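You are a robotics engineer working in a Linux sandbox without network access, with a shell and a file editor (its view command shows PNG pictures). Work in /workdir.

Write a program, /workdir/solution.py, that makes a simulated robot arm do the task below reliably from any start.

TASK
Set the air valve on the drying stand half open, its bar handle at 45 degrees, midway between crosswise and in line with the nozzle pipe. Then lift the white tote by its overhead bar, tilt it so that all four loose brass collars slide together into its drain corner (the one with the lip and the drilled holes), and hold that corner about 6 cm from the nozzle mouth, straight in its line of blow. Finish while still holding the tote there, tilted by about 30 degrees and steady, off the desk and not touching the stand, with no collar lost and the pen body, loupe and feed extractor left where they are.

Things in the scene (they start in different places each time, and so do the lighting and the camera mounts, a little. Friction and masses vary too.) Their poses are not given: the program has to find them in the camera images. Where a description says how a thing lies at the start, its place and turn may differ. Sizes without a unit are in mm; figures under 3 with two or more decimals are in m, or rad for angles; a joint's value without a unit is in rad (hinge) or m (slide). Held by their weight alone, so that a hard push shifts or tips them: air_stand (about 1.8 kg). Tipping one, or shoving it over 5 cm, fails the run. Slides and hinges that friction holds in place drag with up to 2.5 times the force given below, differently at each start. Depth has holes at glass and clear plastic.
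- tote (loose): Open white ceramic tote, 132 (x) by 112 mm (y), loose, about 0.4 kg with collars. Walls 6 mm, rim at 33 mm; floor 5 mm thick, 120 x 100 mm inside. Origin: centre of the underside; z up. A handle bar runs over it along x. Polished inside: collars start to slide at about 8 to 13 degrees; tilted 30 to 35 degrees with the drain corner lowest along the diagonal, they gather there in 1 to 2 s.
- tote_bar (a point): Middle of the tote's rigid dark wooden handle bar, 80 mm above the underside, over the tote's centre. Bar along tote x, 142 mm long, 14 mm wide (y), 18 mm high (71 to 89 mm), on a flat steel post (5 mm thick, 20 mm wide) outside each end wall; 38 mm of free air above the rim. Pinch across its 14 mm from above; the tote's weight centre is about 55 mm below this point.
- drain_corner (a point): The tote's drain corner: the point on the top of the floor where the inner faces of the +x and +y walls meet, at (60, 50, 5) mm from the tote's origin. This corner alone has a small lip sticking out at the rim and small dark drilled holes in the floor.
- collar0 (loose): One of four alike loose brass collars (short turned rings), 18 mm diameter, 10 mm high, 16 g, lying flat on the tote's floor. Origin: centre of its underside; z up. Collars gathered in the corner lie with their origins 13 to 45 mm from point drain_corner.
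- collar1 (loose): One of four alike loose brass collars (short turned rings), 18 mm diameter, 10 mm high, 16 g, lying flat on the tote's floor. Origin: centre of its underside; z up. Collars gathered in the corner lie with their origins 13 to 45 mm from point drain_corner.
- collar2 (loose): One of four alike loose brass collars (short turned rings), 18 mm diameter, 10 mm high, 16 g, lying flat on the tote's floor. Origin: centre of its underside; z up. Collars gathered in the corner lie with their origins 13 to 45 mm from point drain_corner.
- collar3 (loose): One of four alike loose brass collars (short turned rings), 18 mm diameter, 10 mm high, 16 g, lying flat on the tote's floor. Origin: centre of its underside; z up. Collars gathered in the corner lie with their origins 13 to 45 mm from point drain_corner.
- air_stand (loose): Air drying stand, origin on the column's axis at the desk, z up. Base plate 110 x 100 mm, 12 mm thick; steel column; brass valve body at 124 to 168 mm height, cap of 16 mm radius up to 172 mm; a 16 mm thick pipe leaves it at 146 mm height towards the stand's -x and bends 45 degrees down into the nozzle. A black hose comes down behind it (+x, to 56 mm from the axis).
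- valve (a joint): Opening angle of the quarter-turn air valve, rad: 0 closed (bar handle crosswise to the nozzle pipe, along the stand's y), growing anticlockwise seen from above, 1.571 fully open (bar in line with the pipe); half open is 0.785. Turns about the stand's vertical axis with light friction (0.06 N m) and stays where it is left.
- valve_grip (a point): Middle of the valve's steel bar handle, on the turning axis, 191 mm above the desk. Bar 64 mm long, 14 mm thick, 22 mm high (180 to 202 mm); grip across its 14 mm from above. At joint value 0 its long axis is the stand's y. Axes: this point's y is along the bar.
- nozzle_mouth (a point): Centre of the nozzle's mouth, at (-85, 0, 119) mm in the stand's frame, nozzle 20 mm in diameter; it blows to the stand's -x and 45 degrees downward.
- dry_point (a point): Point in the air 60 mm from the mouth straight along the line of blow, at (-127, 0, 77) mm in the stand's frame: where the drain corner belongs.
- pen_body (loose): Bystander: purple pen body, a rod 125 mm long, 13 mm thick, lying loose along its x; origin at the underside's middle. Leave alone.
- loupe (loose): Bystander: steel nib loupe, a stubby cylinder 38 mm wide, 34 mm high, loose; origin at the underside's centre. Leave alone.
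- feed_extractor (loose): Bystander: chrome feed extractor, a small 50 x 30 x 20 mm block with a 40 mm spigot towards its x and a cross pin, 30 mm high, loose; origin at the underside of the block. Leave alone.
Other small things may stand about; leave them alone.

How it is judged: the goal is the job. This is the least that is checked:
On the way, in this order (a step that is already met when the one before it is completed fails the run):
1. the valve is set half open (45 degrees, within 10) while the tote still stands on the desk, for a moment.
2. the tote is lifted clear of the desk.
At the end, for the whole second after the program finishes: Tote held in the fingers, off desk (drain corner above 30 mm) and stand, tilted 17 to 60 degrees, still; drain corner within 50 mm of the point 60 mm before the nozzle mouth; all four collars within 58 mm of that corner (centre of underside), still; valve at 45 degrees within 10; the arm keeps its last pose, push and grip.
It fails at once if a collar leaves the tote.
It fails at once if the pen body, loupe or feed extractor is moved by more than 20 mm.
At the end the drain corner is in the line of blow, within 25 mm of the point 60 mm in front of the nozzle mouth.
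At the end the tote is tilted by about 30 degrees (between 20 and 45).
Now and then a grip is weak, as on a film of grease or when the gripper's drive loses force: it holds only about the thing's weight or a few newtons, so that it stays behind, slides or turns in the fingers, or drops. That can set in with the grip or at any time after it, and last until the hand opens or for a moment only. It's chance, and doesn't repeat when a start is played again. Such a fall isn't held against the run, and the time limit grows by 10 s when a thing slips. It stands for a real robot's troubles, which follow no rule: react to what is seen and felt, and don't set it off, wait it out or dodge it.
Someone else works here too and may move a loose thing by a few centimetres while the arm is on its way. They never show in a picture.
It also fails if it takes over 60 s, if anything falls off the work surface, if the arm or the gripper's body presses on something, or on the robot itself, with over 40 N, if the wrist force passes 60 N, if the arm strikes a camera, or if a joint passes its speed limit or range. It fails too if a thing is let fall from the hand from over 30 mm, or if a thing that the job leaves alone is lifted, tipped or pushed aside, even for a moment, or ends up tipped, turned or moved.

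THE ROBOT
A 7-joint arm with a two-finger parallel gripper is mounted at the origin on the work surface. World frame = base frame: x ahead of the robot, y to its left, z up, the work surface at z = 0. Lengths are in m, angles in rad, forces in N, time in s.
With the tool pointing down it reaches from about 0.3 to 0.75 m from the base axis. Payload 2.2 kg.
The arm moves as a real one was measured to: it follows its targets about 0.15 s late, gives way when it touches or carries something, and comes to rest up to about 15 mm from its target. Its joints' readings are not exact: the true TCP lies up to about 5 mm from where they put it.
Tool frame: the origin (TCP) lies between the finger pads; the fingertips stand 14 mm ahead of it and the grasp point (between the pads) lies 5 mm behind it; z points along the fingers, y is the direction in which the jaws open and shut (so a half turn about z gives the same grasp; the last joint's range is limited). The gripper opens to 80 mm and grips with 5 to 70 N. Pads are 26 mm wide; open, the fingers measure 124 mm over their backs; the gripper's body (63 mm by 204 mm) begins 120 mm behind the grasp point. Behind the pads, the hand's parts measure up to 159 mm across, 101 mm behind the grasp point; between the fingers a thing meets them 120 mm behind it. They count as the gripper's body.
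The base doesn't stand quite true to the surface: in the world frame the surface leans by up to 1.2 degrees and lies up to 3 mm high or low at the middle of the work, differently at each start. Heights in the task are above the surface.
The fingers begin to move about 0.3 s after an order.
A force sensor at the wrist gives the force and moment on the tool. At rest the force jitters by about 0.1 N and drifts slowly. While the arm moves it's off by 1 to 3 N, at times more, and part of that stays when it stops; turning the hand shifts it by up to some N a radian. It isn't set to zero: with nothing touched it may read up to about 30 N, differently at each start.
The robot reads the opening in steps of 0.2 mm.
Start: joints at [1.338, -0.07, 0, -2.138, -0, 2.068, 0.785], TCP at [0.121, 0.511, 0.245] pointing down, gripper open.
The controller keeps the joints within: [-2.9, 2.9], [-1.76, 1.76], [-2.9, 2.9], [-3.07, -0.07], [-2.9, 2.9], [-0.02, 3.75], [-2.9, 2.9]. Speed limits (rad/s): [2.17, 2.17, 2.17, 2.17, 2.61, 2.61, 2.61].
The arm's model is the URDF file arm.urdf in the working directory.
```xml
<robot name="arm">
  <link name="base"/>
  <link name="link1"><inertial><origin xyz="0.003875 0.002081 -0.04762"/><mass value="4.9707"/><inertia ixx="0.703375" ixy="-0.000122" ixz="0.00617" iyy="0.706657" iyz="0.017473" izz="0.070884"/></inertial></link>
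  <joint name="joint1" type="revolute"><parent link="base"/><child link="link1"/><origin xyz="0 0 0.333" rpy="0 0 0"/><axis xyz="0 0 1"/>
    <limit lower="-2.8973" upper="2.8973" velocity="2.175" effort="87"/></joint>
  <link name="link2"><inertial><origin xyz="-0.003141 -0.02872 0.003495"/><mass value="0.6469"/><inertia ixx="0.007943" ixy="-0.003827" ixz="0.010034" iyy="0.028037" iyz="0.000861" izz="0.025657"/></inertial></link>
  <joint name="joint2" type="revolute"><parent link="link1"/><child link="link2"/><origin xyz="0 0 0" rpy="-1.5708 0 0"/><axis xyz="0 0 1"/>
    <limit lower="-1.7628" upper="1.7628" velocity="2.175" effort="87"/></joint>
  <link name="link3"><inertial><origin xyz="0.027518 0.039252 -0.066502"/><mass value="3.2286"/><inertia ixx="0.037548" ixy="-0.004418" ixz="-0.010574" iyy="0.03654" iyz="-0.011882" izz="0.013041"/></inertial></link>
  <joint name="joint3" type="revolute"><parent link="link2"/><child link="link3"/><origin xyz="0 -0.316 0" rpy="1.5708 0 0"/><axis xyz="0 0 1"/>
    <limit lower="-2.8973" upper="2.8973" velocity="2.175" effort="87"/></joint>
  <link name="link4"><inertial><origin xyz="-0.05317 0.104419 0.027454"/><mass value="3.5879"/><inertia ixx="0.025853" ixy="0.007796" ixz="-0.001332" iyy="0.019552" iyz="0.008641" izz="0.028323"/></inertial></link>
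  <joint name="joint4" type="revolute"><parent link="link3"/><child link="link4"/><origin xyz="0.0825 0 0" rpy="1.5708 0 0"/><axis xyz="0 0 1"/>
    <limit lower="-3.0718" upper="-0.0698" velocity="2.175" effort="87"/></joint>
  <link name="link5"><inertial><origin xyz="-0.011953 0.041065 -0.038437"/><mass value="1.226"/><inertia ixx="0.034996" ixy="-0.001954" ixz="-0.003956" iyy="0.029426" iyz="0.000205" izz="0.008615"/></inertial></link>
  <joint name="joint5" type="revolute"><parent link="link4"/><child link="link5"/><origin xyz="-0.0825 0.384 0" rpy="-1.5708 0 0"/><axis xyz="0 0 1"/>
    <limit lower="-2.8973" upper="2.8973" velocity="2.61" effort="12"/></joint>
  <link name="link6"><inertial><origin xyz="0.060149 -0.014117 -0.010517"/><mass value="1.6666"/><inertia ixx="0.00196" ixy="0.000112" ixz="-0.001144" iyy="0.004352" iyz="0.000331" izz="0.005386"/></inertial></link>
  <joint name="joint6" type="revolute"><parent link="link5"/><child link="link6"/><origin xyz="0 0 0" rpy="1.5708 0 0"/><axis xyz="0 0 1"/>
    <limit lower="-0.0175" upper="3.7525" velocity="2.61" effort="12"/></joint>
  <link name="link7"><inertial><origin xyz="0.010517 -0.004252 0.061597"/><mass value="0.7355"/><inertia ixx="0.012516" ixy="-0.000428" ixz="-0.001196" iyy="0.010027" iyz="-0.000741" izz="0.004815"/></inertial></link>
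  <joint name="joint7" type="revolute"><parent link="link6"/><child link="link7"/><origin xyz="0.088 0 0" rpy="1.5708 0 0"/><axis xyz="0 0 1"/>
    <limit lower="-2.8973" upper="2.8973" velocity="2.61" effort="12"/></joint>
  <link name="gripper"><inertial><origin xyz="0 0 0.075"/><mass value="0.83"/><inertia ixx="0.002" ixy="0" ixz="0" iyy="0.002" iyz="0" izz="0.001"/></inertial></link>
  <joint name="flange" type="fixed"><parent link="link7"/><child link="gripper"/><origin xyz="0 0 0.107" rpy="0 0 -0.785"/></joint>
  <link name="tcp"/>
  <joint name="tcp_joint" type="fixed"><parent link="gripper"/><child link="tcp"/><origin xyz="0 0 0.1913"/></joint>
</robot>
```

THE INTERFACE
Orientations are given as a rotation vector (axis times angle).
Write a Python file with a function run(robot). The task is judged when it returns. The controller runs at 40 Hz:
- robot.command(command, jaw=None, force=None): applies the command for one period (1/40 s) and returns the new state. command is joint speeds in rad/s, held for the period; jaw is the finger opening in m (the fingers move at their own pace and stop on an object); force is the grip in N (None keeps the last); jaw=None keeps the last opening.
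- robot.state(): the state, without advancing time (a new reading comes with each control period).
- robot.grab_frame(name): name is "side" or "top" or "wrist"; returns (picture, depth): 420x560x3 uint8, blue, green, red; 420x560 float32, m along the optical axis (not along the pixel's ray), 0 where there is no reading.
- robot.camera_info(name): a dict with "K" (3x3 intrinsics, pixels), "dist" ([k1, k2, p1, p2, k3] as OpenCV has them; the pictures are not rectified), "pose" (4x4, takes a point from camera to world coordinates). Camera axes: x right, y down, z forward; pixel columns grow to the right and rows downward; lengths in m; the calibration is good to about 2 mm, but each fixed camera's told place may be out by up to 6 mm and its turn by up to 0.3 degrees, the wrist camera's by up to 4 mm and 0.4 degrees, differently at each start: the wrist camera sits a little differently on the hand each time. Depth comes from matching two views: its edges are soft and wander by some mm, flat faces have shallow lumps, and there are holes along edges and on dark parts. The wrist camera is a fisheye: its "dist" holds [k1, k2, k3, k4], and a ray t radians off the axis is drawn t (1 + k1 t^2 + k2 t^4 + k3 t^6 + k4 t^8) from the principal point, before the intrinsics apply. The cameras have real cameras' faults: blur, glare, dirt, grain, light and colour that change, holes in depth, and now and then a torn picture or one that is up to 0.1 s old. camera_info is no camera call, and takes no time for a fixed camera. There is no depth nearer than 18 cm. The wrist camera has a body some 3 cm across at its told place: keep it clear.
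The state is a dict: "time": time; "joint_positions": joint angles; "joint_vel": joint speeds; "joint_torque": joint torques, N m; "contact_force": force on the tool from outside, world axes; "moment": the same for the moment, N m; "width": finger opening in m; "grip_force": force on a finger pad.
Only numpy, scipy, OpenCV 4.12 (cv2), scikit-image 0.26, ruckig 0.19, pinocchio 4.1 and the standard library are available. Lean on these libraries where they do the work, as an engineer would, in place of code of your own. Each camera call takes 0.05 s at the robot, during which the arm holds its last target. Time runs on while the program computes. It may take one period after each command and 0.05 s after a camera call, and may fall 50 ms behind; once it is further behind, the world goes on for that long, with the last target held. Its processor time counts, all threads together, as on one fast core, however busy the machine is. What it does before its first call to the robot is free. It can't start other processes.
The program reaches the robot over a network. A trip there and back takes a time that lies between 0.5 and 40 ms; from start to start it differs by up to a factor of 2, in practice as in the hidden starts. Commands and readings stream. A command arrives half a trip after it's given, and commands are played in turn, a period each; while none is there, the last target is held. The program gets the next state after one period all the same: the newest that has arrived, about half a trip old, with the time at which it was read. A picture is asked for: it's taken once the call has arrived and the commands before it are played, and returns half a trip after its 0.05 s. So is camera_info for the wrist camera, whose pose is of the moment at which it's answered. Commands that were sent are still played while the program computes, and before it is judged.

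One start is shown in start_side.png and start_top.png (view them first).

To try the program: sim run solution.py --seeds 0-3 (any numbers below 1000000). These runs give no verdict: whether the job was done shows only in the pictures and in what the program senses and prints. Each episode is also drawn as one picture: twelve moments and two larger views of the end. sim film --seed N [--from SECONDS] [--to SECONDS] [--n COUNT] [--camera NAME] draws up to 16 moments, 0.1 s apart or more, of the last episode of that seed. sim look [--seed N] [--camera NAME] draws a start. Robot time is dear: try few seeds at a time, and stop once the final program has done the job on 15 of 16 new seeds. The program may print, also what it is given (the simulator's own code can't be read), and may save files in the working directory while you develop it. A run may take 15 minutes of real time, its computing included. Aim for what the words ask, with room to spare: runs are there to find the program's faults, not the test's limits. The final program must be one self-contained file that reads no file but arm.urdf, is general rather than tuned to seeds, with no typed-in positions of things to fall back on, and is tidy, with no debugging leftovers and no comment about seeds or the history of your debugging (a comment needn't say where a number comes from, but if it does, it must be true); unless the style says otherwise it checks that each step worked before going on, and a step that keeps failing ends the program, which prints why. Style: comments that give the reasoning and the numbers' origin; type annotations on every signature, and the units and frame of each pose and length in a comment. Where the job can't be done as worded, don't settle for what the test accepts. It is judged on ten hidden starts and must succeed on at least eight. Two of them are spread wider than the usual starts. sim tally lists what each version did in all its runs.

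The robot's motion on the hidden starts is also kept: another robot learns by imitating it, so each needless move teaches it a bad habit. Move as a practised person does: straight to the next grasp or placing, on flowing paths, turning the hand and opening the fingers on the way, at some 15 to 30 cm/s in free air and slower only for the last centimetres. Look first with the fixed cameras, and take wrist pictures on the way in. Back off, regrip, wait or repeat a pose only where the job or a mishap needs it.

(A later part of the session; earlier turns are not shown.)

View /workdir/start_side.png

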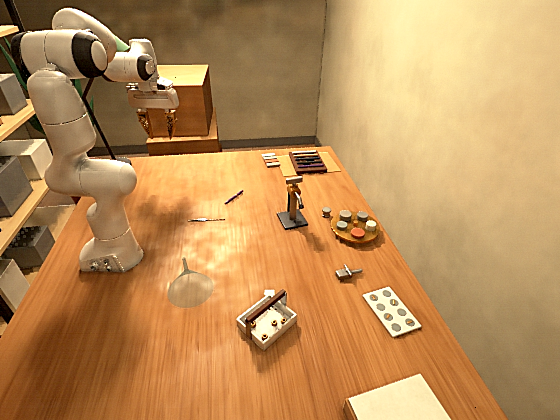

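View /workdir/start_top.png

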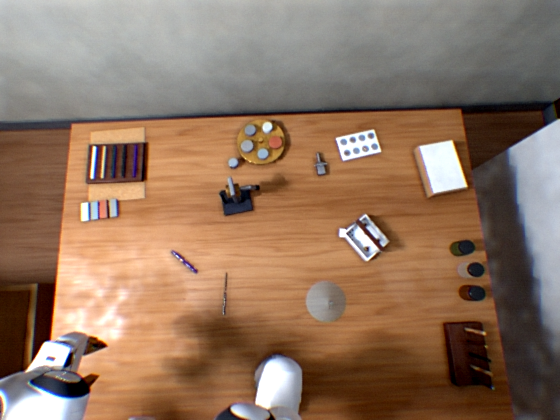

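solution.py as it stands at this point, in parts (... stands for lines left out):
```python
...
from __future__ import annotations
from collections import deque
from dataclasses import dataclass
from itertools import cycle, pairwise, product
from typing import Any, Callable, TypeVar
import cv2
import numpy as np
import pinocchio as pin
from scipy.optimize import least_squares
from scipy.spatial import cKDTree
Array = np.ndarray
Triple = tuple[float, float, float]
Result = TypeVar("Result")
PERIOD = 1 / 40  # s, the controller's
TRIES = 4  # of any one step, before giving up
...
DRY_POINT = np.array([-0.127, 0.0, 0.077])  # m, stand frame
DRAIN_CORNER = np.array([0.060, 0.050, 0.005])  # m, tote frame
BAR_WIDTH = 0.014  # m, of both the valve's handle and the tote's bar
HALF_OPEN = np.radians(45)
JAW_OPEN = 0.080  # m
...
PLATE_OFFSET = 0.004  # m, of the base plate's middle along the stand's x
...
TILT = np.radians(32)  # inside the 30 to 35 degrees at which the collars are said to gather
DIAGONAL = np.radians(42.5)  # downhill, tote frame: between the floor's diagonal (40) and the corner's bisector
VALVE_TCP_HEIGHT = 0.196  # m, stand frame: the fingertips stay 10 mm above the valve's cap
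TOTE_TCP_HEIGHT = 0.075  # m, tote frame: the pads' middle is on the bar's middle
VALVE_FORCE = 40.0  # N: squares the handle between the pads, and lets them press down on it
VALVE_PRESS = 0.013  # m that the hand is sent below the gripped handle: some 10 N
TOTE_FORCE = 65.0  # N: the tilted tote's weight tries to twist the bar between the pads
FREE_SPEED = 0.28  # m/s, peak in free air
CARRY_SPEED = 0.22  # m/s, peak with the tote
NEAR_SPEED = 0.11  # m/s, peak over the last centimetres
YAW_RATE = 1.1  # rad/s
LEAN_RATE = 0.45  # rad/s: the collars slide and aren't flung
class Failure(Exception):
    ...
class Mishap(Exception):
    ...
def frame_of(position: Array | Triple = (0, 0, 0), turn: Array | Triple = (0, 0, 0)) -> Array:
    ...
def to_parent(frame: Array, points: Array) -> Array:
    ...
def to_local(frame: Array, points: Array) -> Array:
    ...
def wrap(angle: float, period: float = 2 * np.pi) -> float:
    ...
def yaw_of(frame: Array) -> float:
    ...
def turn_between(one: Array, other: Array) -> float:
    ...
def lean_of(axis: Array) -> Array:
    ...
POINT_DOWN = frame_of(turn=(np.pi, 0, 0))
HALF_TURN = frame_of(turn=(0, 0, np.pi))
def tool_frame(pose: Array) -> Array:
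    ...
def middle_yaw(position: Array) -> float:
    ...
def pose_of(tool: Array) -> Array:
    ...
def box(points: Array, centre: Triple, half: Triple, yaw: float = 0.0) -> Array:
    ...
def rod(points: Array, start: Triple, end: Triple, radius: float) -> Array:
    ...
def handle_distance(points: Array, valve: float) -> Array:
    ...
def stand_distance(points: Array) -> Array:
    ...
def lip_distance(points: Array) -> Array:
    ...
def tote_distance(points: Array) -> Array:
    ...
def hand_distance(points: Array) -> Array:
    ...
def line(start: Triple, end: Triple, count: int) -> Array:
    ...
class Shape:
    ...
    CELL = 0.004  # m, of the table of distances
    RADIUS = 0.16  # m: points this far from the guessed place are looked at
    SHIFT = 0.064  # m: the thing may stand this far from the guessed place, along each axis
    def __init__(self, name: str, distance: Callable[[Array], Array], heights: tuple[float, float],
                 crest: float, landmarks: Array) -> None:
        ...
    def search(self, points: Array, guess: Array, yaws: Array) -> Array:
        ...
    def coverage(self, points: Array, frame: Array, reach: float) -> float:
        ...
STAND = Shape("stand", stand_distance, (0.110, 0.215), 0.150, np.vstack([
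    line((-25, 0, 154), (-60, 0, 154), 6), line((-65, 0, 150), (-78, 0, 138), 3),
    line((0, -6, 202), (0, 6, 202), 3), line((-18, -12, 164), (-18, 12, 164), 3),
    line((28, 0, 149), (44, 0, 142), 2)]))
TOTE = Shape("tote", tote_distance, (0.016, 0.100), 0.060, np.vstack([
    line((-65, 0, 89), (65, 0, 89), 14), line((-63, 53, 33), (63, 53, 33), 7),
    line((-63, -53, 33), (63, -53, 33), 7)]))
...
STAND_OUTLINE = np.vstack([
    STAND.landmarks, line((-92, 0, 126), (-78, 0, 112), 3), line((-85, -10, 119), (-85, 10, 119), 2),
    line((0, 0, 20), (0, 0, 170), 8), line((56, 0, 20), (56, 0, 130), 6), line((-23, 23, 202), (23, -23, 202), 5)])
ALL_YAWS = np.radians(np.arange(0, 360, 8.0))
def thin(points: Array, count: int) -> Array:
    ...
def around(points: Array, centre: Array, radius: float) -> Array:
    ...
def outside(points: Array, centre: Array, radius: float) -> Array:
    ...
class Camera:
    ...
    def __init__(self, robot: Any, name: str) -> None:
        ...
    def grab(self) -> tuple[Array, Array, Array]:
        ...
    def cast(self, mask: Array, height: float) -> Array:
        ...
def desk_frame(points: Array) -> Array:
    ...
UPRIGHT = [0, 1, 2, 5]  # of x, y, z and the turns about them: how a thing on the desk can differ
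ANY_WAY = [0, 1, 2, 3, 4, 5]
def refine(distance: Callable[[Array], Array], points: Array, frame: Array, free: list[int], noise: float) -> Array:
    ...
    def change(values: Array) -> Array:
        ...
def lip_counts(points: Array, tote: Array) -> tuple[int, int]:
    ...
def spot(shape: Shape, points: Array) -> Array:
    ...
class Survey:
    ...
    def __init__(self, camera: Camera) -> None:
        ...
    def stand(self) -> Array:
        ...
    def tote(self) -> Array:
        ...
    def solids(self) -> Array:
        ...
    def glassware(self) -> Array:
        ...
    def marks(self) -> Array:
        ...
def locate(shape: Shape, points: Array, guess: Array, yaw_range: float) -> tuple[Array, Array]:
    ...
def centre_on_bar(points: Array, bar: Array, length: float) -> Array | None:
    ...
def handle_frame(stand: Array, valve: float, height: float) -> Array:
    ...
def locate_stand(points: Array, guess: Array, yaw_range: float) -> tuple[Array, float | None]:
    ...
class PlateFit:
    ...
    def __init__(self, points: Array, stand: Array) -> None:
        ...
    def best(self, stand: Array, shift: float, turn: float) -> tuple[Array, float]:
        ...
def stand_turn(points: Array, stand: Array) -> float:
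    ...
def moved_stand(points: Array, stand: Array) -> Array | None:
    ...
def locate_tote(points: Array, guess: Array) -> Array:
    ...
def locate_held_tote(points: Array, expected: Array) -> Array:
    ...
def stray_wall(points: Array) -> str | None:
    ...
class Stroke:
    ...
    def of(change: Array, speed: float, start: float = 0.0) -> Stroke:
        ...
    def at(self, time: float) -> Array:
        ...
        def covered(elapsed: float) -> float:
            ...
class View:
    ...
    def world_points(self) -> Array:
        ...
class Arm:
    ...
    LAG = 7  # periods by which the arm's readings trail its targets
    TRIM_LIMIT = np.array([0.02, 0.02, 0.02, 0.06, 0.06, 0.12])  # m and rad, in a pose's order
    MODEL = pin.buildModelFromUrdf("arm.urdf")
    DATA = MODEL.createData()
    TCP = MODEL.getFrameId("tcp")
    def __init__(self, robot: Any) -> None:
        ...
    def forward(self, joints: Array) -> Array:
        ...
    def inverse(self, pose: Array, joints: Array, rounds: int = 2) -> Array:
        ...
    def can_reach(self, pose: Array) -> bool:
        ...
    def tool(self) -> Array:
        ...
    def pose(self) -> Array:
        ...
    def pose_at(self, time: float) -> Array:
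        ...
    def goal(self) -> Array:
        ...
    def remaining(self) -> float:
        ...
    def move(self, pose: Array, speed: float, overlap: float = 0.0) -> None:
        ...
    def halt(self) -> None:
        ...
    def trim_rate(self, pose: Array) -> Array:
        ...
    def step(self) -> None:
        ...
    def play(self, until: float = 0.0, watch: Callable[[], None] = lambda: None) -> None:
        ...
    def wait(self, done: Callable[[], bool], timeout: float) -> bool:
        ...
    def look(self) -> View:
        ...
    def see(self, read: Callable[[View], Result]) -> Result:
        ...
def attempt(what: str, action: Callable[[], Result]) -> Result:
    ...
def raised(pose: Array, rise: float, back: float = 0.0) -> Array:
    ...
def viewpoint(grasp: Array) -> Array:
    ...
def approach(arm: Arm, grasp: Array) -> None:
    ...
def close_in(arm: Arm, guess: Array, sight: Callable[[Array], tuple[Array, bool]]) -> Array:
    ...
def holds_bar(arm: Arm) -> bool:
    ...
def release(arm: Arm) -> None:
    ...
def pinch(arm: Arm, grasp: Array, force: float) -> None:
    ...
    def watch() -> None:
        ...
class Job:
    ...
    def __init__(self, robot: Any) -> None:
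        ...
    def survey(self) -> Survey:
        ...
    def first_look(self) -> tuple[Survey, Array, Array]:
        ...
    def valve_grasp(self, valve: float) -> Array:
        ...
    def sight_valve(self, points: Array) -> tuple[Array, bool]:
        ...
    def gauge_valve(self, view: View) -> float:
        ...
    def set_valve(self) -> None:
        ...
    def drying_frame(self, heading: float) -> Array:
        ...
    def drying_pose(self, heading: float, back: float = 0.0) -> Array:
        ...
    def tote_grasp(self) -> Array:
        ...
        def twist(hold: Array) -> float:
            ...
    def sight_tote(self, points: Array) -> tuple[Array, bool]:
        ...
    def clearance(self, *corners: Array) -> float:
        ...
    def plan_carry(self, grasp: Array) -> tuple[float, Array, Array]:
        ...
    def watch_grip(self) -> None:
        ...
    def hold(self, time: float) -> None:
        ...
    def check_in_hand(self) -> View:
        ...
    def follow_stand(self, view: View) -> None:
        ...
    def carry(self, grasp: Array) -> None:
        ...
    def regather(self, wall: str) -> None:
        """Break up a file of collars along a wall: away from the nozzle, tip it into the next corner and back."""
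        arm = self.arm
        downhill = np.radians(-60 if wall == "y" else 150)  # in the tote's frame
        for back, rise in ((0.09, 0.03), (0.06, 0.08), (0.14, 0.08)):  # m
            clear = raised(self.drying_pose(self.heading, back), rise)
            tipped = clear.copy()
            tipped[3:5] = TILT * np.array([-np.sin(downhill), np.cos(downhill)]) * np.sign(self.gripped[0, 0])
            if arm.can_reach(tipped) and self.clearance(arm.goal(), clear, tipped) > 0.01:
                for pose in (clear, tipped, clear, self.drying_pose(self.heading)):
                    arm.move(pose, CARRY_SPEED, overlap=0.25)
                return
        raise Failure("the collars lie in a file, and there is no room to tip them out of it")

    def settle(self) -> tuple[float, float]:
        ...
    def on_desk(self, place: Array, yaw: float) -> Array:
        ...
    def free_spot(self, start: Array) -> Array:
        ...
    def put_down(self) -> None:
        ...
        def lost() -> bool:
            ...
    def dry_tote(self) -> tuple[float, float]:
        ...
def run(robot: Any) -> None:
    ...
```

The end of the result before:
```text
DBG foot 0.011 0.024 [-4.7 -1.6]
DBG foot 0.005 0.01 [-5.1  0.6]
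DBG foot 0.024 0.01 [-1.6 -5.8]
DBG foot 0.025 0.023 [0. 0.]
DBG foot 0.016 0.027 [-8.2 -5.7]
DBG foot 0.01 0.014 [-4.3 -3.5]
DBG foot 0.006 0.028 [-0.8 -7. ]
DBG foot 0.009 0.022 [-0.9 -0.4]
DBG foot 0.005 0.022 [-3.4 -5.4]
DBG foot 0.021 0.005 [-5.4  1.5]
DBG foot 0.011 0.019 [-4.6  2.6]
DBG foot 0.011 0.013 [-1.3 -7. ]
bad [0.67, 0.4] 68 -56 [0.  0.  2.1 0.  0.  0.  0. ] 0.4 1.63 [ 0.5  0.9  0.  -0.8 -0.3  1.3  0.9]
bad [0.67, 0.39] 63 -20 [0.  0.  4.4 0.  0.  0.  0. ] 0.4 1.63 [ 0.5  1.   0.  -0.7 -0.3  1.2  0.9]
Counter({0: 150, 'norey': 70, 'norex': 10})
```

```bash
cd /workdir; python - <<'E'
exec(open("ed.py").read())
rep('''        for back, rise in ((0.09, 0.03), (0.06, 0.08), (0.14, 0.08)):  # m
''','''        # Turning the hand by as much as the downhill side changes keeps its lean, and so its reach, as it is.
        for (back, rise), share in product(((0.09, 0.03), (0.14, 0.07)), (0.0, 0.5, 1.0)):  # m, and of that turn
''')
rep('''np.sign(self.gripped[0, 0])
''','''np.sign(self.gripped[0, 0])
            tipped[5] += share * (DIAGONAL - downhill)
''')
save()
E
OMP_NUM_THREADS=1 python t12.py | tail -3; cp solution.py solution_dbg.py; sed -i '/print("DBG/d' solution.py; grep -n DBG solution.py; awk 'length>120{print FILENAME": "FNR}' solution.py; cat solution.py | sed -n 1,420p
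```

```bash
cd /workdir; sleep 100; sed -n '421,$p' solution.py | head -330
```

```text
bad [0.67, 0.4] 68 -56 [0.  0.  2.1 0.  0.  0.  0. ] 0.4 1.63 [ 0.5  0.9  0.  -0.8 -0.3  1.3  0.9]
bad [0.67, 0.39] 63 -20 [0.  0.  4.4 0.  0.  0.  0. ] 0.4 1.63 [ 0.5  1.   0.  -0.7 -0.3  1.2  0.9]
Counter({0: 150, 'norey': 4})
solution.py: 1124
"""Set the air valve half open, then hold the tilted tote's drain corner in the nozzle's line of blow.

Things are found by fitting simple solids to depth points: roughly from a fixed camera before the arm
moves, then finely from the wrist camera just before each contact, which also catches a thing that
somebody has moved. The hand's path is a sum of overlapping smooth strokes, so that it rounds corners.

Units are m, rad, N and s. A "frame" is a 4x4 matrix from a thing's own axes to the world's, unless
its comment names other axes. A "pose" is the TCP's (x, y, z, lean x, lean y, yaw) in the world: the
hand points down, is turned by yaw about the vertical, and then leans by the rotation vector
(lean x, lean y, 0) in those turned axes. So a held thing keeps its downhill side while the yaw changes.
"""
from __future__ import annotations

from collections import deque
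from dataclasses import dataclass
from itertools import cycle, pairwise, product
from typing import Any, Callable, TypeVar

import cv2
import numpy as np
import pinocchio as pin
from scipy.optimize import least_squares
from scipy.spatial import cKDTree

Array = np.ndarray
Triple = tuple[float, float, float]
Result = TypeVar("Result")

PERIOD = 1 / 40  # s, the controller's
TRIES = 4  # of any one step, before giving up

# From the task's description.
DRY_POINT = np.array([-0.127, 0.0, 0.077])  # m, stand frame
DRAIN_CORNER = np.array([0.060, 0.050, 0.005])  # m, tote frame
BAR_WIDTH = 0.014  # m, of both the valve's handle and the tote's bar
HALF_OPEN = np.radians(45)
JAW_OPEN = 0.080  # m

# Measured with the wrist camera.
PLATE_OFFSET = 0.004  # m, of the base plate's middle along the stand's x

# Chosen.
TILT = np.radians(32)  # inside the 30 to 35 degrees at which the collars are said to gather
DIAGONAL = np.radians(42.5)  # downhill, tote frame: between the floor's diagonal (40) and the corner's bisector
VALVE_TCP_HEIGHT = 0.196  # m, stand frame: the fingertips stay 10 mm above the valve's cap
TOTE_TCP_HEIGHT = 0.075  # m, tote frame: the pads' middle is on the bar's middle
VALVE_FORCE = 40.0  # N: squares the handle between the pads, and lets them press down on it
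VALVE_PRESS = 0.013  # m that the hand is sent below the gripped handle: some 10 N
TOTE_FORCE = 65.0  # N: the tilted tote's weight tries to twist the bar between the pads
FREE_SPEED = 0.28  # m/s, peak in free air
CARRY_SPEED = 0.22  # m/s, peak with the tote
NEAR_SPEED = 0.11  # m/s, peak over the last centimetres
YAW_RATE = 1.1  # rad/s
LEAN_RATE = 0.45  # rad/s: the collars slide and aren't flung


class Failure(Exception):
    """The job can't go on; the text says why."""


class Mishap(Exception):
    """A step went wrong in a way that another try may mend."""


# ---------------------------------------------------------------------------------------- geometry

def frame_of(position: Array | Triple = (0, 0, 0), turn: Array | Triple = (0, 0, 0)) -> Array:
    """Frame from a position (m) and a rotation vector (rad), both in the parent's axes."""
    frame = np.eye(4)
    frame[:3, :3] = pin.exp3(np.asarray(turn, float))
    frame[:3, 3] = position
    return frame


def to_parent(frame: Array, points: Array) -> Array:
    """Points (m) from the frame's own axes into its parent's."""
    return points @ frame[:3, :3].T + frame[:3, 3]


def to_local(frame: Array, points: Array) -> Array:
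    """Points (m) from the parent's axes into the frame's own."""
    return (points - frame[:3, 3]) @ frame[:3, :3]


def wrap(angle: float, period: float = 2 * np.pi) -> float:
    """The angle (rad) brought to within half a period of zero."""
    return (angle + period / 2) % period - period / 2


def yaw_of(frame: Array) -> float:
    """Turn (rad) of the frame's x axis about the vertical."""
    return float(np.arctan2(frame[1, 0], frame[0, 0]))


def turn_between(one: Array, other: Array) -> float:
    """Angle (rad) between two frames' orientations."""
    return float(np.linalg.norm(pin.log3(one[:3, :3] @ other[:3, :3].T)))


def lean_of(axis: Array) -> Array:
    """Horizontal rotation vector (rad, world) that takes the vertical to a unit axis (world)."""
    sine = np.hypot(axis[0], axis[1])
    return np.array([-axis[1], axis[0], 0.0]) * np.arctan2(sine, axis[2]) / max(sine, 1e-9)


POINT_DOWN = frame_of(turn=(np.pi, 0, 0))
HALF_TURN = frame_of(turn=(0, 0, np.pi))


def tool_frame(pose: Array) -> Array:
    """The tool's frame for a pose."""
    return frame_of(pose[:3], (0, 0, pose[5])) @ frame_of(turn=(pose[3], pose[4], 0)) @ POINT_DOWN


def middle_yaw(position: Array) -> float:
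    """Yaw (rad) of a hand at this position (m, world) with the last joint in the middle of its range."""
    return float(np.arctan2(position[1], position[0]) + np.pi / 4)  # the flange is turned by 45 degrees


def pose_of(tool: Array) -> Array:
    """The pose for a tool frame. Its yaw is unwrapped so that the last joint never turns through its stop."""
    lean = lean_of(-tool[:3, 2])
    middle = middle_yaw(tool[:3, 3])
    yaw = middle + wrap(yaw_of(frame_of(turn=-lean) @ tool) - middle)
    return np.r_[tool[:3, 3], (lean @ frame_of(turn=(0, 0, yaw))[:3, :3])[:2], yaw]


# ------------------------------------------------------------------------------------------ shapes
# Signed distances (m) from points (m) in a thing's own frame to its surface. The solids' sizes are
# in mm, from the task's description where it gives them and otherwise read off wrist depth pictures.

def box(points: Array, centre: Triple, half: Triple, yaw: float = 0.0) -> Array:
    """Box with its centre and half sizes in mm, turned by yaw (rad) about its own vertical."""
    x, y, z = (points[:, i] - centre[i] / 1000 for i in range(3))
    if yaw:
        x, y = np.cos(yaw) * x + np.sin(yaw) * y, np.cos(yaw) * y - np.sin(yaw) * x
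    x, y, z = abs(x) - half[0] / 1000, abs(y) - half[1] / 1000, abs(z) - half[2] / 1000
    outside = np.sqrt(np.maximum(x, 0) ** 2 + np.maximum(y, 0) ** 2 + np.maximum(z, 0) ** 2)
    return outside + np.minimum(np.maximum(np.maximum(x, y), z), 0)


def rod(points: Array, start: Triple, end: Triple, radius: float) -> Array:
    """Cylinder with its end points and radius in mm."""
    axis = np.subtract(end, start) / 1000
    half = np.sqrt(axis @ axis) / 2
    offset = points - np.add(start, end) / 2000
    along = offset @ axis / (2 * half)
    across = np.sqrt(np.maximum(np.einsum("ij,ij->i", offset, offset) - along ** 2, 0)) - radius / 1000
    along = abs(along) - half
    return np.hypot(np.maximum(along, 0), np.maximum(across, 0)) + np.minimum(np.maximum(along, across), 0)


def handle_distance(points: Array, valve: float) -> Array:
    """The valve's handle at an opening angle (rad), stand frame."""
    return box(points, (0, 0, 191), (7, 32, 11), valve)


def stand_distance(points: Array) -> Array:
    """The stand. Its handle is a disc here, so that the valve's angle can't be mistaken for the stand's."""
    return np.minimum.reduce([
        box(points, (PLATE_OFFSET * 1000, 0, 6), (55, 50, 6)),  # base plate
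        rod(points, (0, 0, 180), (0, 0, 202), 32),  # the handle's sweep
        rod(points, (0, 0, 0), (0, 0, 172), 16),  # column and cap
        rod(points, (-22, 0, 146), (22, 0, 146), 22),  # valve body
        rod(points, (0, 0, 146), (-61, 0, 146), 8),  # pipe
        rod(points, (-57, 0, 147), (-85, 0, 119), 9),  # nozzle
        rod(points, (22, 0, 146), (50, 0, 133), 6),  # hose
        rod(points, (48, 0, 134), (50, 0, 12), 6),
    ])


def lip_distance(points: Array) -> Array:
    """The top of the lip at the tote's drain corner."""
    return box(points, (66, 57, 33), (12, 13, 0), np.pi / 4)


def tote_distance(points: Array) -> Array:
    """The whole tote, without the collars."""
    folded = np.c_[abs(points[:, :2]), points[:, 2]]  # walls and posts come in mirrored pairs
    return np.minimum.reduce([
        box(points, (0, 0, 80), (71, 7, 9)),  # bar
        box(points, (0, 0, 5), (66, 56, 0)),  # the floor's top only, or points might fit its underside
        box(folded, (63, 0, 16.5), (2, 56, 16.5)),  # end walls, as thin as they show in depth
        box(folded, (0, 53, 16.5), (65, 3, 16.5)),  # side walls
        box(folded, (68.5, 0, 50), (2.5, 10, 39)),  # posts
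        lip_distance(points),
    ])


def hand_distance(points: Array) -> Array:
    """The closed hand and its camera, tool frame."""
    return np.minimum.reduce([
        box(points, (0, 0, -45), (14, 32, 59)),  # fingers
        box(points, (0, 0, -112), (25, 80, 14)),  # their mounts
        box(points, (0, 0, -170), (32, 102, 45)),  # body
        box(points, (70, 15, -171), (18, 18, 18)),  # camera
    ])


def line(start: Triple, end: Triple, count: int) -> Array:
    """Evenly spread points (m) between two points in mm."""
    return np.linspace(start, end, count) / 1000


class Shape:
    """A thing that stands on the desk, with what is needed to search depth points for it."""

    CELL = 0.004  # m, of the table of distances
    RADIUS = 0.16  # m: points this far from the guessed place are looked at
    SHIFT = 0.064  # m: the thing may stand this far from the guessed place, along each axis

    def __init__(self, name: str, distance: Callable[[Array], Array], heights: tuple[float, float],
                 crest: float, landmarks: Array) -> None:
        self.name = name
        self.distance = distance
        self.heights = heights  # m above the desk: the band whose points tell the thing's place and turn
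        self.crest = crest  # m above the desk: few other things rise above this
        self.landmarks = landmarks  # m, own frame: points on top of it that a camera should see
        self.half = int((self.RADIUS + self.SHIFT) / self.CELL) + 2
        across = np.arange(-self.half, self.half + 1) * self.CELL
        up = np.arange(heights[0], heights[1] + self.CELL, self.CELL)
        cells = np.stack(np.meshgrid(up, across, across, indexing="ij"), -1).reshape(-1, 3)[:, [1, 2, 0]]
        self.misfit = np.minimum(abs(distance(cells)), 0.012).astype(np.float32)

    def search(self, points: Array, guess: Array, yaws: Array) -> Array:
        """Best frame on a grid of places round guess (x, y) and of yaws; all in m and rad, desk axes."""
        points = points[(points[:, 2] > self.heights[0]) & (points[:, 2] < self.heights[1])]
        if len(points) < 30:
            raise Mishap(f"too few depth points on the {self.name}")
        points = thin(points, 200)
        side = 2 * self.half + 1
        steps = np.arange(-round(self.SHIFT / self.CELL), round(self.SHIFT / self.CELL) + 1, 2)
        shifts = np.stack(np.meshgrid(steps, steps), -1).reshape(-1, 2)
        trials = []
        for yaw in yaws:
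            frame = frame_of((guess[0], guess[1], 0), (0, 0, yaw))
            cell = np.rint((to_local(frame, points) - (0, 0, self.heights[0])) / self.CELL).astype(int)
            index = (cell + (self.half, self.half, 0)) @ (side, 1, side * side)
            cost = self.misfit[index - (shifts @ (side, 1))[:, None]].sum(1)
            trials.append((cost.min(), frame @ frame_of((*shifts[cost.argmin()] * self.CELL, 0))))
        return min(trials, key=lambda trial: trial[0])[1]

    def coverage(self, points: Array, frame: Array, reach: float) -> float:
        """Share of the landmarks with a point within reach (m); points and frame in the same axes."""
        gaps = cKDTree(points, balanced_tree=False).query(to_parent(frame, self.landmarks))[0]
        return float(np.mean(gaps < reach))


STAND = Shape("stand", stand_distance, (0.110, 0.215), 0.150, np.vstack([
    line((-25, 0, 154), (-60, 0, 154), 6), line((-65, 0, 150), (-78, 0, 138), 3),
    line((0, -6, 202), (0, 6, 202), 3), line((-18, -12, 164), (-18, 12, 164), 3),
    line((28, 0, 149), (44, 0, 142), 2)]))
TOTE = Shape("tote", tote_distance, (0.016, 0.100), 0.060, np.vstack([
    line((-65, 0, 89), (65, 0, 89), 14), line((-63, 53, 33), (63, 53, 33), 7),
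    line((-63, -53, 33), (63, -53, 33), 7)]))
# m, stand frame: the places on the stand that a passing tote or hand would meet first.
STAND_OUTLINE = np.vstack([
    STAND.landmarks, line((-92, 0, 126), (-78, 0, 112), 3), line((-85, -10, 119), (-85, 10, 119), 2),
    line((0, 0, 20), (0, 0, 170), 8), line((56, 0, 20), (56, 0, 130), 6), line((-23, 23, 202), (23, -23, 202), 5)])
ALL_YAWS = np.radians(np.arange(0, 360, 8.0))


# -------------------------------------------------------------------------------------- perception

def thin(points: Array, count: int) -> Array:
    """At most count of the points, evenly spread over the list."""
    return points if len(points) <= count else points[np.linspace(0, len(points) - 1, count).astype(int)]


def around(points: Array, centre: Array, radius: float) -> Array:
    """The points within a horizontal radius of a centre; all in m, in the same axes."""
    return points[(points[:, 0] - centre[0]) ** 2 + (points[:, 1] - centre[1]) ** 2 < radius ** 2]


def outside(points: Array, centre: Array, radius: float) -> Array:
    """The points beyond a horizontal radius of a centre; all in m, in the same axes."""
    return points[(points[:, 0] - centre[0]) ** 2 + (points[:, 1] - centre[1]) ** 2 >= radius ** 2]


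class Camera:
    """Turns one camera's depth pictures into points."""

    def __init__(self, robot: Any, name: str) -> None:
        self.robot, self.name = robot, name
        self.info = robot.camera_info(name)
        # Lens distortion is smooth, so rays are worked out for every seventh pixel and interpolated.
        pixels = np.stack(np.meshgrid(np.arange(3.0, 560, 7), np.arange(3.0, 420, 7)), -1)
        undistort = cv2.fisheye.undistortPoints if name == "wrist" else cv2.undistortPoints
        rays = undistort(pixels.reshape(-1, 1, 2), self.info["K"], self.info["dist"]).reshape(pixels.shape)
        self.rays = np.dstack([cv2.resize(rays, (560, 420)), np.ones((420, 560))]).astype(np.float32)
        # Steepest depth step between neighbours, as a share of the depth. From a fixed camera the
        # thin parts are nearly all edge, so less is thrown away there.
        self.steepest = 0.03 if name == "wrist" else 0.08
        self.usable = np.linalg.norm(self.rays[..., :2], axis=2) < 1.5  # the fisheye's rim is too coarse

    def grab(self) -> tuple[Array, Array, Array]:
        """A colour picture, its depth picture (m) and the sound points in that (m, camera axes)."""
        picture, depth = self.robot.grab_frame(self.name)
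        # Soft depth edges hang in the air between a thing and what is behind it: drop the steep pixels.
        window = np.ones((3, 3), np.uint8)
        step = cv2.dilate(depth, window) - cv2.erode(np.where(depth > 0, depth, np.float32(9)), window)
        keep = np.flatnonzero(self.usable & (depth > 0) & (step < self.steepest * depth))
        return picture, depth, self.rays.reshape(-1, 3).take(keep, 0) * depth.take(keep)[:, None]

    def cast(self, mask: Array, height: float) -> Array:
        """Where a fixed camera's rays through the masked pixels are at a height; m, world."""
        pose = self.info["pose"]
        rays = self.rays[mask & self.usable] @ pose[:3, :3].T
        rays = rays[rays[:, 2] < -0.1]
        return pose[:3, 3] + rays * (height - pose[2, 3]) / rays[:, 2:]


def desk_frame(points: Array) -> Array:
    """Frame with the desk's surface as its xy plane, from points (m, world) of which most lie on it."""
    points = thin(points[abs(points[:, 2]) < 0.04], 2000)
    if len(points) < 200:
        raise Mishap("the desk isn't in view")
    terms = np.c_[points[:, :2], np.ones(len(points))]
    plane = np.array([0.0, 0.0, np.median(points[:, 2])])
    for band in (0.015, 0.008, 0.005, 0.004):  # m
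        on = abs(terms @ plane - points[:, 2]) < band
        plane = np.linalg.lstsq(terms[on], points[on, 2], rcond=None)[0]
    return frame_of((0, 0, plane[2]), (plane[1], -plane[0], 0))


UPRIGHT = [0, 1, 2, 5]  # of x, y, z and the turns about them: how a thing on the desk can differ
ANY_WAY = [0, 1, 2, 3, 4, 5]


def refine(distance: Callable[[Array], Array], points: Array, frame: Array, free: list[int], noise: float) -> Array:
    """The frame moved along its free axes until the shape fits the points, whose scatter is noise (m)."""
    local = to_local(frame, points)
    local = thin(local[abs(distance(local)) < 0.015], 700)
    if len(local) < 30:
        raise Mishap("too few depth points fit the shape")

    def change(values: Array) -> Array:
        """Frame for changes in the free axes; turns are scaled to their effect 50 mm from the origin."""
        full = np.zeros(6)
        full[free] = values
        return frame_of(full[:3], full[3:] / 0.05)

    fit = least_squares(lambda values: distance(to_local(change(values), local)), np.zeros(len(free)),
                        loss="soft_l1", f_scale=noise, x_scale=0.005, ftol=1e-4, max_nfev=15)
    return frame @ change(fit.x)


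def lip_counts(points: Array, tote: Array) -> tuple[int, int]:
    """Points on the lip's overhang, and on its place at the opposite corner; points and tote in the same axes."""
    counts = []
    for frame in (tote, tote @ HALF_TURN):
        local = to_local(frame, points)
        overhang = (local[:, 0] > 0.069) | (local[:, 1] > 0.059)
        counts.append(int(np.sum(overhang & (lip_distance(local) < 0.010))))
    return counts[0], counts[1]


def spot(shape: Shape, points: Array) -> Array:
    """Frame of the best match to a shape among all the things of its height; m, desk axes."""
    crest = points[(points[:, 2] > shape.crest) & (points[:, 2] < shape.heights[1])]
    cells = np.floor(crest[:, :2] / 0.01).astype(int) + 100  # 1 cm cells, to 1 m from the base
    occupied = np.zeros((200, 200), np.uint8)
    occupied[cells[:, 0], cells[:, 1]] = 1
    labels = cv2.connectedComponents(cv2.dilate(occupied, np.ones((2, 2), np.uint8)))[1][cells[:, 0], cells[:, 1]]
    matches = []
    for label in np.flatnonzero(np.bincount(labels) >= 15):
        guess = np.median(crest[labels == label], 0)
        near = around(points, guess, shape.RADIUS)
        try:
            frame = shape.search(near, guess, ALL_YAWS)
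        except Mishap:
            continue
        # A true match has points on all its landmarks, and no high points beside its shape.
        high = to_local(frame, around(near[near[:, 2] > shape.crest], frame[:3, 3], 0.1))
        explained = np.sum(shape.distance(high) < 0.009) / max(len(high), 1)
        matches.append((shape.coverage(near, frame, 0.02) * explained, frame, near))
    if not matches or max(match[0] for match in matches) < 0.55:
        raise Mishap(f"nothing looks like the {shape.name}")
    _, frame, near = max(matches, key=lambda match: match[0])
    return refine(shape.distance, near[near[:, 2] > shape.heights[0]], frame, [0, 1, 5], 0.004)


class Survey:
    """One look of a fixed camera over the desk."""

    def __init__(self, camera: Camera) -> None:
        self.camera = camera
        self.picture, self.depth, points = camera.grab()
        points = to_parent(camera.info["pose"].astype(np.float32), points)
        radius = np.hypot(points[:, 0], points[:, 1])
        points = points[(radius > 0.22) & (radius < 0.92) & (points[:, 0] > 0)]  # the arm's reach and a margin
        self.desk = desk_frame(points)
        points = to_local(self.desk, points)
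        self.points = points[(points[:, 2] > 0.012) & (points[:, 2] < 0.22)]  # m, desk axes; the hand is higher

    def stand(self) -> Array:
        """The stand's frame."""
        return self.desk @ spot(STAND, self.points)

    def tote(self) -> Array:
        """The tote's frame. Only the lip tells its ends apart."""
        tote = spot(TOTE, self.points)
        here, opposite = lip_counts(around(self.points, tote[:3, 3], TOTE.RADIUS), tote)
        return self.desk @ (tote if here >= opposite else tote @ HALF_TURN)

    def solids(self) -> Array:
        """Points (m, world) on things too tall to be lumps in the desk's depth."""
        return to_parent(self.desk, self.points[self.points[:, 2] > 0.025])

    def glassware(self) -> Array:
        """Points (m, world) over the middles of big holes in the depth, taken for glass 10 cm tall."""
        holes = cv2.erode((self.depth == 0).astype(np.uint8), np.ones((15, 15), np.uint8))
        return self.camera.cast(holes > 0, 0.0) + (0, 0, 0.10)

    def marks(self) -> Array:
        """Points (m, world) where the colour breaks from the desk's round it: things too flat for depth."""
        smooth = cv2.GaussianBlur(self.picture, (0, 0), 1.0)
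        background = cv2.medianBlur(smooth, 21)
        contrast = cv2.absdiff(smooth, background).sum(2) / (background.sum(2) + 30.0)
        return self.camera.cast(contrast > 0.15, 0.0)
```

```text


def locate(shape: Shape, points: Array, guess: Array, yaw_range: float) -> tuple[Array, Array]:
    """Rough frame of a thing on the desk, within yaw_range (rad) of a guessed frame, and the points
    that rise from the desk round it. Points in m, world."""
    points = around(points, guess[:3, 3], 0.25)
    desk = desk_frame(points)
    centre = to_local(desk, guess[:3, 3])
    points = around(to_local(desk, points), centre, shape.RADIUS)
    points = points[points[:, 2] > 0.008]
    yaws = yaw_of(guess) + ALL_YAWS
    frame = shape.search(points, centre, yaws[abs(wrap(ALL_YAWS)) <= yaw_range])
    return desk @ frame, to_parent(desk, points)


def centre_on_bar(points: Array, bar: Array, length: float) -> Array | None:
    """A frame on a bar's top face, x along it, moved onto the face's middle line; None if too little shows.

    A fit of solids leaves a millimetre or two of play, since depth loses the face's edges. It loses
    both alike, so the middles of slices across the face do better. Points and length in m, world.
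    """
    local = to_local(bar, points)
    face = local[(abs(local[:, 2]) < 0.005) & (abs(local[:, 1]) < 0.014) & (abs(local[:, 0]) < length / 2 - 0.004)]
    slices = np.floor(face[:, 0] / 0.004)
    middles = []
    for index in np.unique(slices):
        along, across, _ = face[slices == index].T
        if len(across) >= 15 and 0.010 < np.ptp(across) < 0.019:  # neither half hidden nor smeared
            middles.append((along.mean(), across.mean()))
    if len(middles) < 6:
        return None
    slope, offset = np.polyfit(*np.transpose(middles), 1)
    return bar @ frame_of((0, offset, 0), (0, 0, np.arctan(slope)))


def handle_frame(stand: Array, valve: float, height: float) -> Array:
    """Frame on the valve's axis at a height (m, stand frame), x along the handle at its angle (rad)."""
    return stand @ frame_of((0, 0, height), (0, 0, valve - np.pi / 2))


def locate_stand(points: Array, guess: Array, yaw_range: float) -> tuple[Array, float | None]:
    """The stand's frame, within yaw_range (rad) of a guessed one, and the valve's angle (rad; None if
    the handle is hidden), from wrist points (m, world)."""
    stand, points = locate(STAND, points, guess, yaw_range)
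    stand = refine(stand_distance, points[to_local(stand, points)[:, 2] < 0.176], stand, UPRIGHT, 0.001)
    if STAND.coverage(points, stand, 0.007) < 0.3:
        raise Mishap("the stand doesn't fit the wrist picture")
    top = around(to_local(stand, points), np.zeros(2), 0.038)
    top = top[abs(top[:, 2] - 0.202) < 0.005]
    valve = min(np.radians(np.arange(-45, 135, 3.0)), key=lambda angle: handle_distance(top, angle).clip(0).sum())
    handle = centre_on_bar(points, handle_frame(stand, valve, 0.202), 0.064)
    if handle is None:
        return stand, None
    valve = yaw_of(np.linalg.inv(stand) @ handle) + np.pi / 2
    return handle @ np.linalg.inv(handle_frame(np.eye(4), valve, 0.202)), valve


class PlateFit:
    """Finds the stand by its base plate alone, all that shows in depth once the hand is on the handle or
    at the nozzle. The plate's outline is slid about until it best parts the points at its height from
    those on the bare desk."""

    def __init__(self, points: Array, stand: Array) -> None:
        """From wrist points (m, world) round the stand's last known frame."""
        desk = desk_frame(around(points, stand[:3, 3], 0.25))
        points = around(points, stand[:3, 3], 0.12)
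        self.points = points[to_local(desk, points)[:, 2] < 0.018]
        self.on_plate = to_local(desk, self.points)[:, 2] > 0.006  # half its thickness
        if self.on_plate.sum() < 200:
            raise Mishap("the stand's base plate isn't in view")

    def best(self, stand: Array, shift: float, turn: float) -> tuple[Array, float]:
        """The best frame within a shift (m) and a turn (rad) of the given one, and the points that it
        leaves on the wrong side, as a share of those on the plate."""
        x, y, _ = to_local(stand, self.points).T
        edge = np.maximum(abs(x - PLATE_OFFSET) - 0.055, abs(y) - 0.050)
        near = thin(np.flatnonzero(abs(edge) < shift + 0.06 * turn), 800)  # points that the outline can cross
        points, on_plate = self.points[near], self.on_plate[near]
        steps, yaws = np.linspace(-shift, shift, 21), np.linspace(-turn, turn, 17)
        wrong = []
        for yaw in yaws:
            x, y, _ = to_local(stand @ frame_of(turn=(0, 0, yaw)), points).T
            within_x, within_y = abs(x - PLATE_OFFSET - steps[:, None]) < 0.055, abs(y - steps[:, None]) < 0.050
            wrong.append(on_plate.sum() + (within_x * np.where(on_plate, -1.0, 1.0)) @ within_y.T)
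        wrong = np.array(wrong)
        k, i, j = np.nonzero(wrong <= wrong.min() + 2)  # near ties are averaged
        frame = stand @ frame_of(turn=(0, 0, yaws[k].mean())) @ frame_of((steps[i].mean(), steps[j].mean(), 0))
        return frame, float(wrong.min() / max(on_plate.sum(), 1))


def stand_turn(points: Array, stand: Array) -> float:
    """How far (rad) the stand has turned from its last known frame, from wrist points (m, world)."""
    plate = PlateFit(points, stand)
    rough = plate.best(stand, 0.020, np.radians(24))[0]
    fine, wrong = plate.best(rough, 0.006, np.radians(5))
    if wrong > 0.2:
        raise Mishap("the stand's base plate doesn't fit the wrist picture")
    return wrap(yaw_of(fine) - yaw_of(stand))


def moved_stand(points: Array, stand: Array) -> Array | None:
    """The stand's new frame, only if wrist points (m, world) plainly show that it has left its last known one."""
    try:
        plate = PlateFit(points, stand)
    except Mishap:
        return None
    unmoved = plate.best(stand, 0.008, np.radians(3))[1]  # about the error of a picture taken on the move
    moved, wrong = plate.best(stand, 0.050, np.radians(20))
    return moved if unmoved > 2 * wrong + 0.08 else None


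def locate_tote(points: Array, guess: Array) -> Array:
    """The frame of the tote on the desk from wrist points (m, world)."""
    tote, points = locate(TOTE, points, guess, np.radians(90))
    tote = refine(tote_distance, points, tote, UPRIGHT, 0.001)
    bar = centre_on_bar(points, tote @ frame_of((0, 0, 0.089)), 0.130)
    if bar is not None:
        tote = bar @ frame_of((0, 0, -0.089))
    if TOTE.coverage(points, tote, 0.007) < 0.4:
        raise Mishap("the tote doesn't fit the wrist picture")
    here, opposite = lip_counts(points, tote)
    return tote @ HALF_TURN if opposite > 40 + 3 * here else tote


def locate_held_tote(points: Array, expected: Array) -> Array:
    """The held tote's frame from wrist points (m); points, expected frame and result all in tool axes."""
    points = around(points[points[:, 2] < 0.13], np.zeros(2), 0.13)
    sample = thin(points, 250)
    # Between flat pads the bar can only pivot about the jaws' axis or slide.
    trials = [frame_of((0, 0, sag), (0, pivot, 0)) @ expected
              for pivot in np.radians(np.arange(-36, 37, 6.0)) for sag in (-0.008, 0.0, 0.010)]
    tote = min(trials, key=lambda frame: np.minimum(abs(tote_distance(to_local(frame, sample))), 0.01).sum())
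    tote = refine(tote_distance, points, tote, ANY_WAY, 0.001)
    if np.sum(abs(tote_distance(to_local(tote, points))) < 0.003) < 600:
        raise Mishap("the tote isn't seen in the hand")
    return tote


def stray_wall(points: Array) -> str | None:
    """The wall ("x" or "y", by its normal) by which a collar lies too far out; points in m, tote frame.

    Collars may line up in single file, which leaves the fourth 63 mm from the corner. The bar and the
    fingers hide much of the floor, but not the fourth's place at either wall. The third's far edge is at 54 mm.
    """
    tops = points[(abs(points[:, 2] - 0.015) < 0.004) & (abs(points[:, 0]) < 0.057) & (abs(points[:, 1]) < 0.049)]
    far = outside(tops, DRAIN_CORNER, 0.0575)
    if len(far) < 10:
        return None
    to_wall = DRAIN_CORNER[:2] - np.median(far[:, :2], 0)
    return "x" if to_wall[0] < to_wall[1] else "y"


# ------------------------------------------------------------------------------------------ motion

@dataclass
class Stroke:
    """One straight change of pose, with its speed rising and falling along half cosines."""

    change: Array  # difference of two poses
    start: float  # s, on the arm's path clock
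    duration: float  # s
    ramp: float  # s, to speed up and to slow down

    @staticmethod
    def of(change: Array, speed: float, start: float = 0.0) -> Stroke:
        """The quickest gentle stroke within a speed (m/s), from a start time (s)."""
        cruise = max(np.linalg.norm(change[:3]) / speed, np.linalg.norm(change[3:5]) / LEAN_RATE,
                     abs(change[5]) / YAW_RATE, 0.05)
        ramp = min(0.5, 0.2 + 1.2 * speed, np.sqrt(0.5 * cruise))  # shorter ramps from speed make the arm overshoot
        return Stroke(change, start, max(cruise, ramp) + ramp, ramp)

    def at(self, time: float) -> Array:
        """The part of the change that is done at a time (s)."""
        def covered(elapsed: float) -> float:
            """Way since the start of a ramp, in s at full speed."""
            rising = min(max(elapsed, 0.0), self.ramp)
            return (rising - np.sin(np.pi * rising / self.ramp) * self.ramp / np.pi) / 2 + max(elapsed - self.ramp, 0)

        cruise = self.duration - self.ramp
        return self.change * (covered(time - self.start) - covered(time - self.start - cruise)) / cruise


@dataclass
class View:
    """One look of the wrist camera."""

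    points: Array  # m, tool axes
    tool: Array  # the tool's frame at that moment

    def world_points(self) -> Array:
        """The depth points (m, world)."""
        return to_parent(self.tool.astype(np.float32), self.points)


class Arm:
    """Plays strokes, trims out the arm's sag and friction, and takes wrist pictures."""

    LAG = 7  # periods by which the arm's readings trail its targets
    TRIM_LIMIT = np.array([0.02, 0.02, 0.02, 0.06, 0.06, 0.12])  # m and rad, in a pose's order
    MODEL = pin.buildModelFromUrdf("arm.urdf")
    DATA = MODEL.createData()
    TCP = MODEL.getFrameId("tcp")

    def __init__(self, robot: Any) -> None:
        self.robot = robot
        self.camera = Camera(robot, "wrist")
        self.state = robot.state()
        self.joints = np.array(self.state["joint_positions"])  # rad, the controller's target
        self.mount = np.linalg.inv(self.tool()) @ self.camera.info["pose"]  # camera to tool axes
        self.origin = pose_of(self.tool())  # the pose that the strokes are added to
        self.strokes: list[Stroke] = []
        self.clock = 0.0  # s of path played; it stands still during pictures
        self.recent = deque([self.origin] * self.LAG, self.LAG)
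        self.trim = np.zeros(6)  # added to the pose to bring the measured one onto the path
        self.trimming = True
        self.anchor: Array | None = None  # while the hand grips a thing on the desk: the force (N, world) read before
        self.jaw, self.force = JAW_OPEN, VALVE_FORCE

    def forward(self, joints: Array) -> Array:
        """The tool's frame at these joint angles (rad)."""
        pin.framesForwardKinematics(self.MODEL, self.DATA, joints)
        return self.DATA.oMf[self.TCP].homogeneous

    def inverse(self, pose: Array, joints: Array, rounds: int = 2) -> Array:
        """Joint angles (rad) for a pose, near the given ones; the spare freedom keeps the elbow up."""
        goal = tool_frame(pose)
        for _ in range(rounds):
            tool = self.forward(joints)
            error = np.r_[goal[:3, 3] - tool[:3, 3], pin.log3(goal[:3, :3] @ tool[:3, :3].T)]
            jacobian = pin.computeFrameJacobian(self.MODEL, self.DATA, joints, self.TCP, pin.LOCAL_WORLD_ALIGNED)
            solver = jacobian.T @ np.linalg.inv(jacobian @ jacobian.T + 1e-4 * np.eye(6))
            upright = -np.eye(7)[2] * joints[2] * min(0.5, 10 * np.linalg.norm(error))  # only while it moves
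            joints = np.clip(joints + solver @ (error - jacobian @ upright) + upright,
                             self.MODEL.lowerPositionLimit + 0.06, self.MODEL.upperPositionLimit - 0.06)
        return joints

    def can_reach(self, pose: Array) -> bool:
        """Whether the joints can go from the path's end to a pose within their ranges."""
        joints = self.joints
        for between in np.linspace(self.goal(), pose, 8):
            joints = self.inverse(between, joints, 3)
        return bool(abs(self.forward(joints) - tool_frame(pose)).max() < 0.002)

    def tool(self) -> Array:
        """The tool's measured frame."""
        return self.forward(np.asarray(self.state["joint_positions"]))

    def pose(self) -> Array:
        """The measured pose."""
        return pose_of(self.tool())

    def pose_at(self, time: float) -> Array:
        """The path's pose at a time (s) on its clock."""
        return self.origin + sum(stroke.at(time) for stroke in self.strokes)

    def goal(self) -> Array:
        """The pose at which the path ends."""
        return self.origin + sum(stroke.change for stroke in self.strokes)

    def remaining(self) -> float:
        """Time (s) until the path ends."""
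        return max([stroke.start + stroke.duration - self.clock for stroke in self.strokes], default=0.0)

    def move(self, pose: Array, speed: float, overlap: float = 0.0) -> None:
        """Extend the path to a pose at a speed (m/s), starting overlap (s) before its present end."""
        start = self.clock + max(self.remaining() - overlap, 0.0)
        self.strokes.append(Stroke.of(pose - self.goal(), speed, start))

    def halt(self) -> None:
        """Drop the rest of the path. The arm's lag softens the stop."""
        self.origin, self.strokes = self.pose_at(self.clock), []

    def trim_rate(self, pose: Array) -> Array:
        """How fast (m/s, rad/s) to change the trim while the path is at a pose."""
        # The lag is known only roughly, so the error counts less the faster the hand goes.
        pace = np.linalg.norm((pose - self.recent[0]) * (1, 1, 1, 0.1, 0.1, 0.1)) / (self.LAG * PERIOD)
        rate = (self.recent[0] - self.pose()) * 3.0 / (1 + (pace / 0.04) ** 2)
        if self.anchor is not None:
            # 5 N sideways at the handle rocks the stand, so give way to more than the sensor's drift.
            pull = (self.state["contact_force"] - self.anchor)[:2]
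            rate[:5] = 0
            rate[:2] = 0.007 * pull * max(0.0, 1 - 1.5 / max(np.linalg.norm(pull), 1e-9))
        return rate

    def step(self) -> None:
        """Play one period."""
        self.clock += PERIOD
        self.origin = self.origin + sum(s.change for s in self.strokes if s.start + s.duration <= self.clock)
        self.strokes = [s for s in self.strokes if s.start + s.duration > self.clock]
        pose = self.pose_at(self.clock)
        if self.trimming:
            self.trim = np.clip(self.trim + self.trim_rate(pose) * PERIOD, -self.TRIM_LIMIT, self.TRIM_LIMIT)
        self.recent.append(pose)
        speeds = (self.inverse(pose + self.trim, self.joints) - self.joints) / PERIOD
        speeds /= max(1.0, np.max(abs(speeds) / (0.75 * self.MODEL.velocityLimit)))
        self.joints = self.joints + speeds * PERIOD
        self.state = self.robot.command(speeds, jaw=self.jaw, force=self.force)

    def play(self, until: float = 0.0, watch: Callable[[], None] = lambda: None) -> None:
        """Play the path until this much (s) of it is left; if negative, for that long after its end.
        After each period, watch may raise a Mishap."""
        end = self.clock + self.remaining() - until
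        while self.clock < end:
            self.step()
            watch()

    def wait(self, done: Callable[[], bool], timeout: float) -> bool:
        """Play until done, for at most timeout (s); whether it was."""
        for _ in range(round(timeout / PERIOD)):
            if done():
                return True
            self.step()
        return done()

    def look(self) -> View:
        """Take a wrist picture."""
        before = self.state
        points = self.camera.grab()[2]
        self.state = self.robot.state()
        # The picture is taken as the call arrives, 0.05 s before the reading that comes back with it.
        share = np.clip(1 - 0.05 / max(self.state["time"] - before["time"], 0.05), 0, 1)
        joints = (1 - share) * before["joint_positions"] + share * self.state["joint_positions"]
        self.recent.extend([self.recent[-1]] * round((self.state["time"] - before["time"]) / PERIOD))
        return View(to_parent(self.mount.astype(np.float32), points), self.forward(joints))

    def see(self, read: Callable[[View], Result]) -> Result:
        """What read makes of a wrist picture. A torn or spoilt one is taken again, twice at most."""
        for _ in range(2):
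            try:
                return read(self.look())
```

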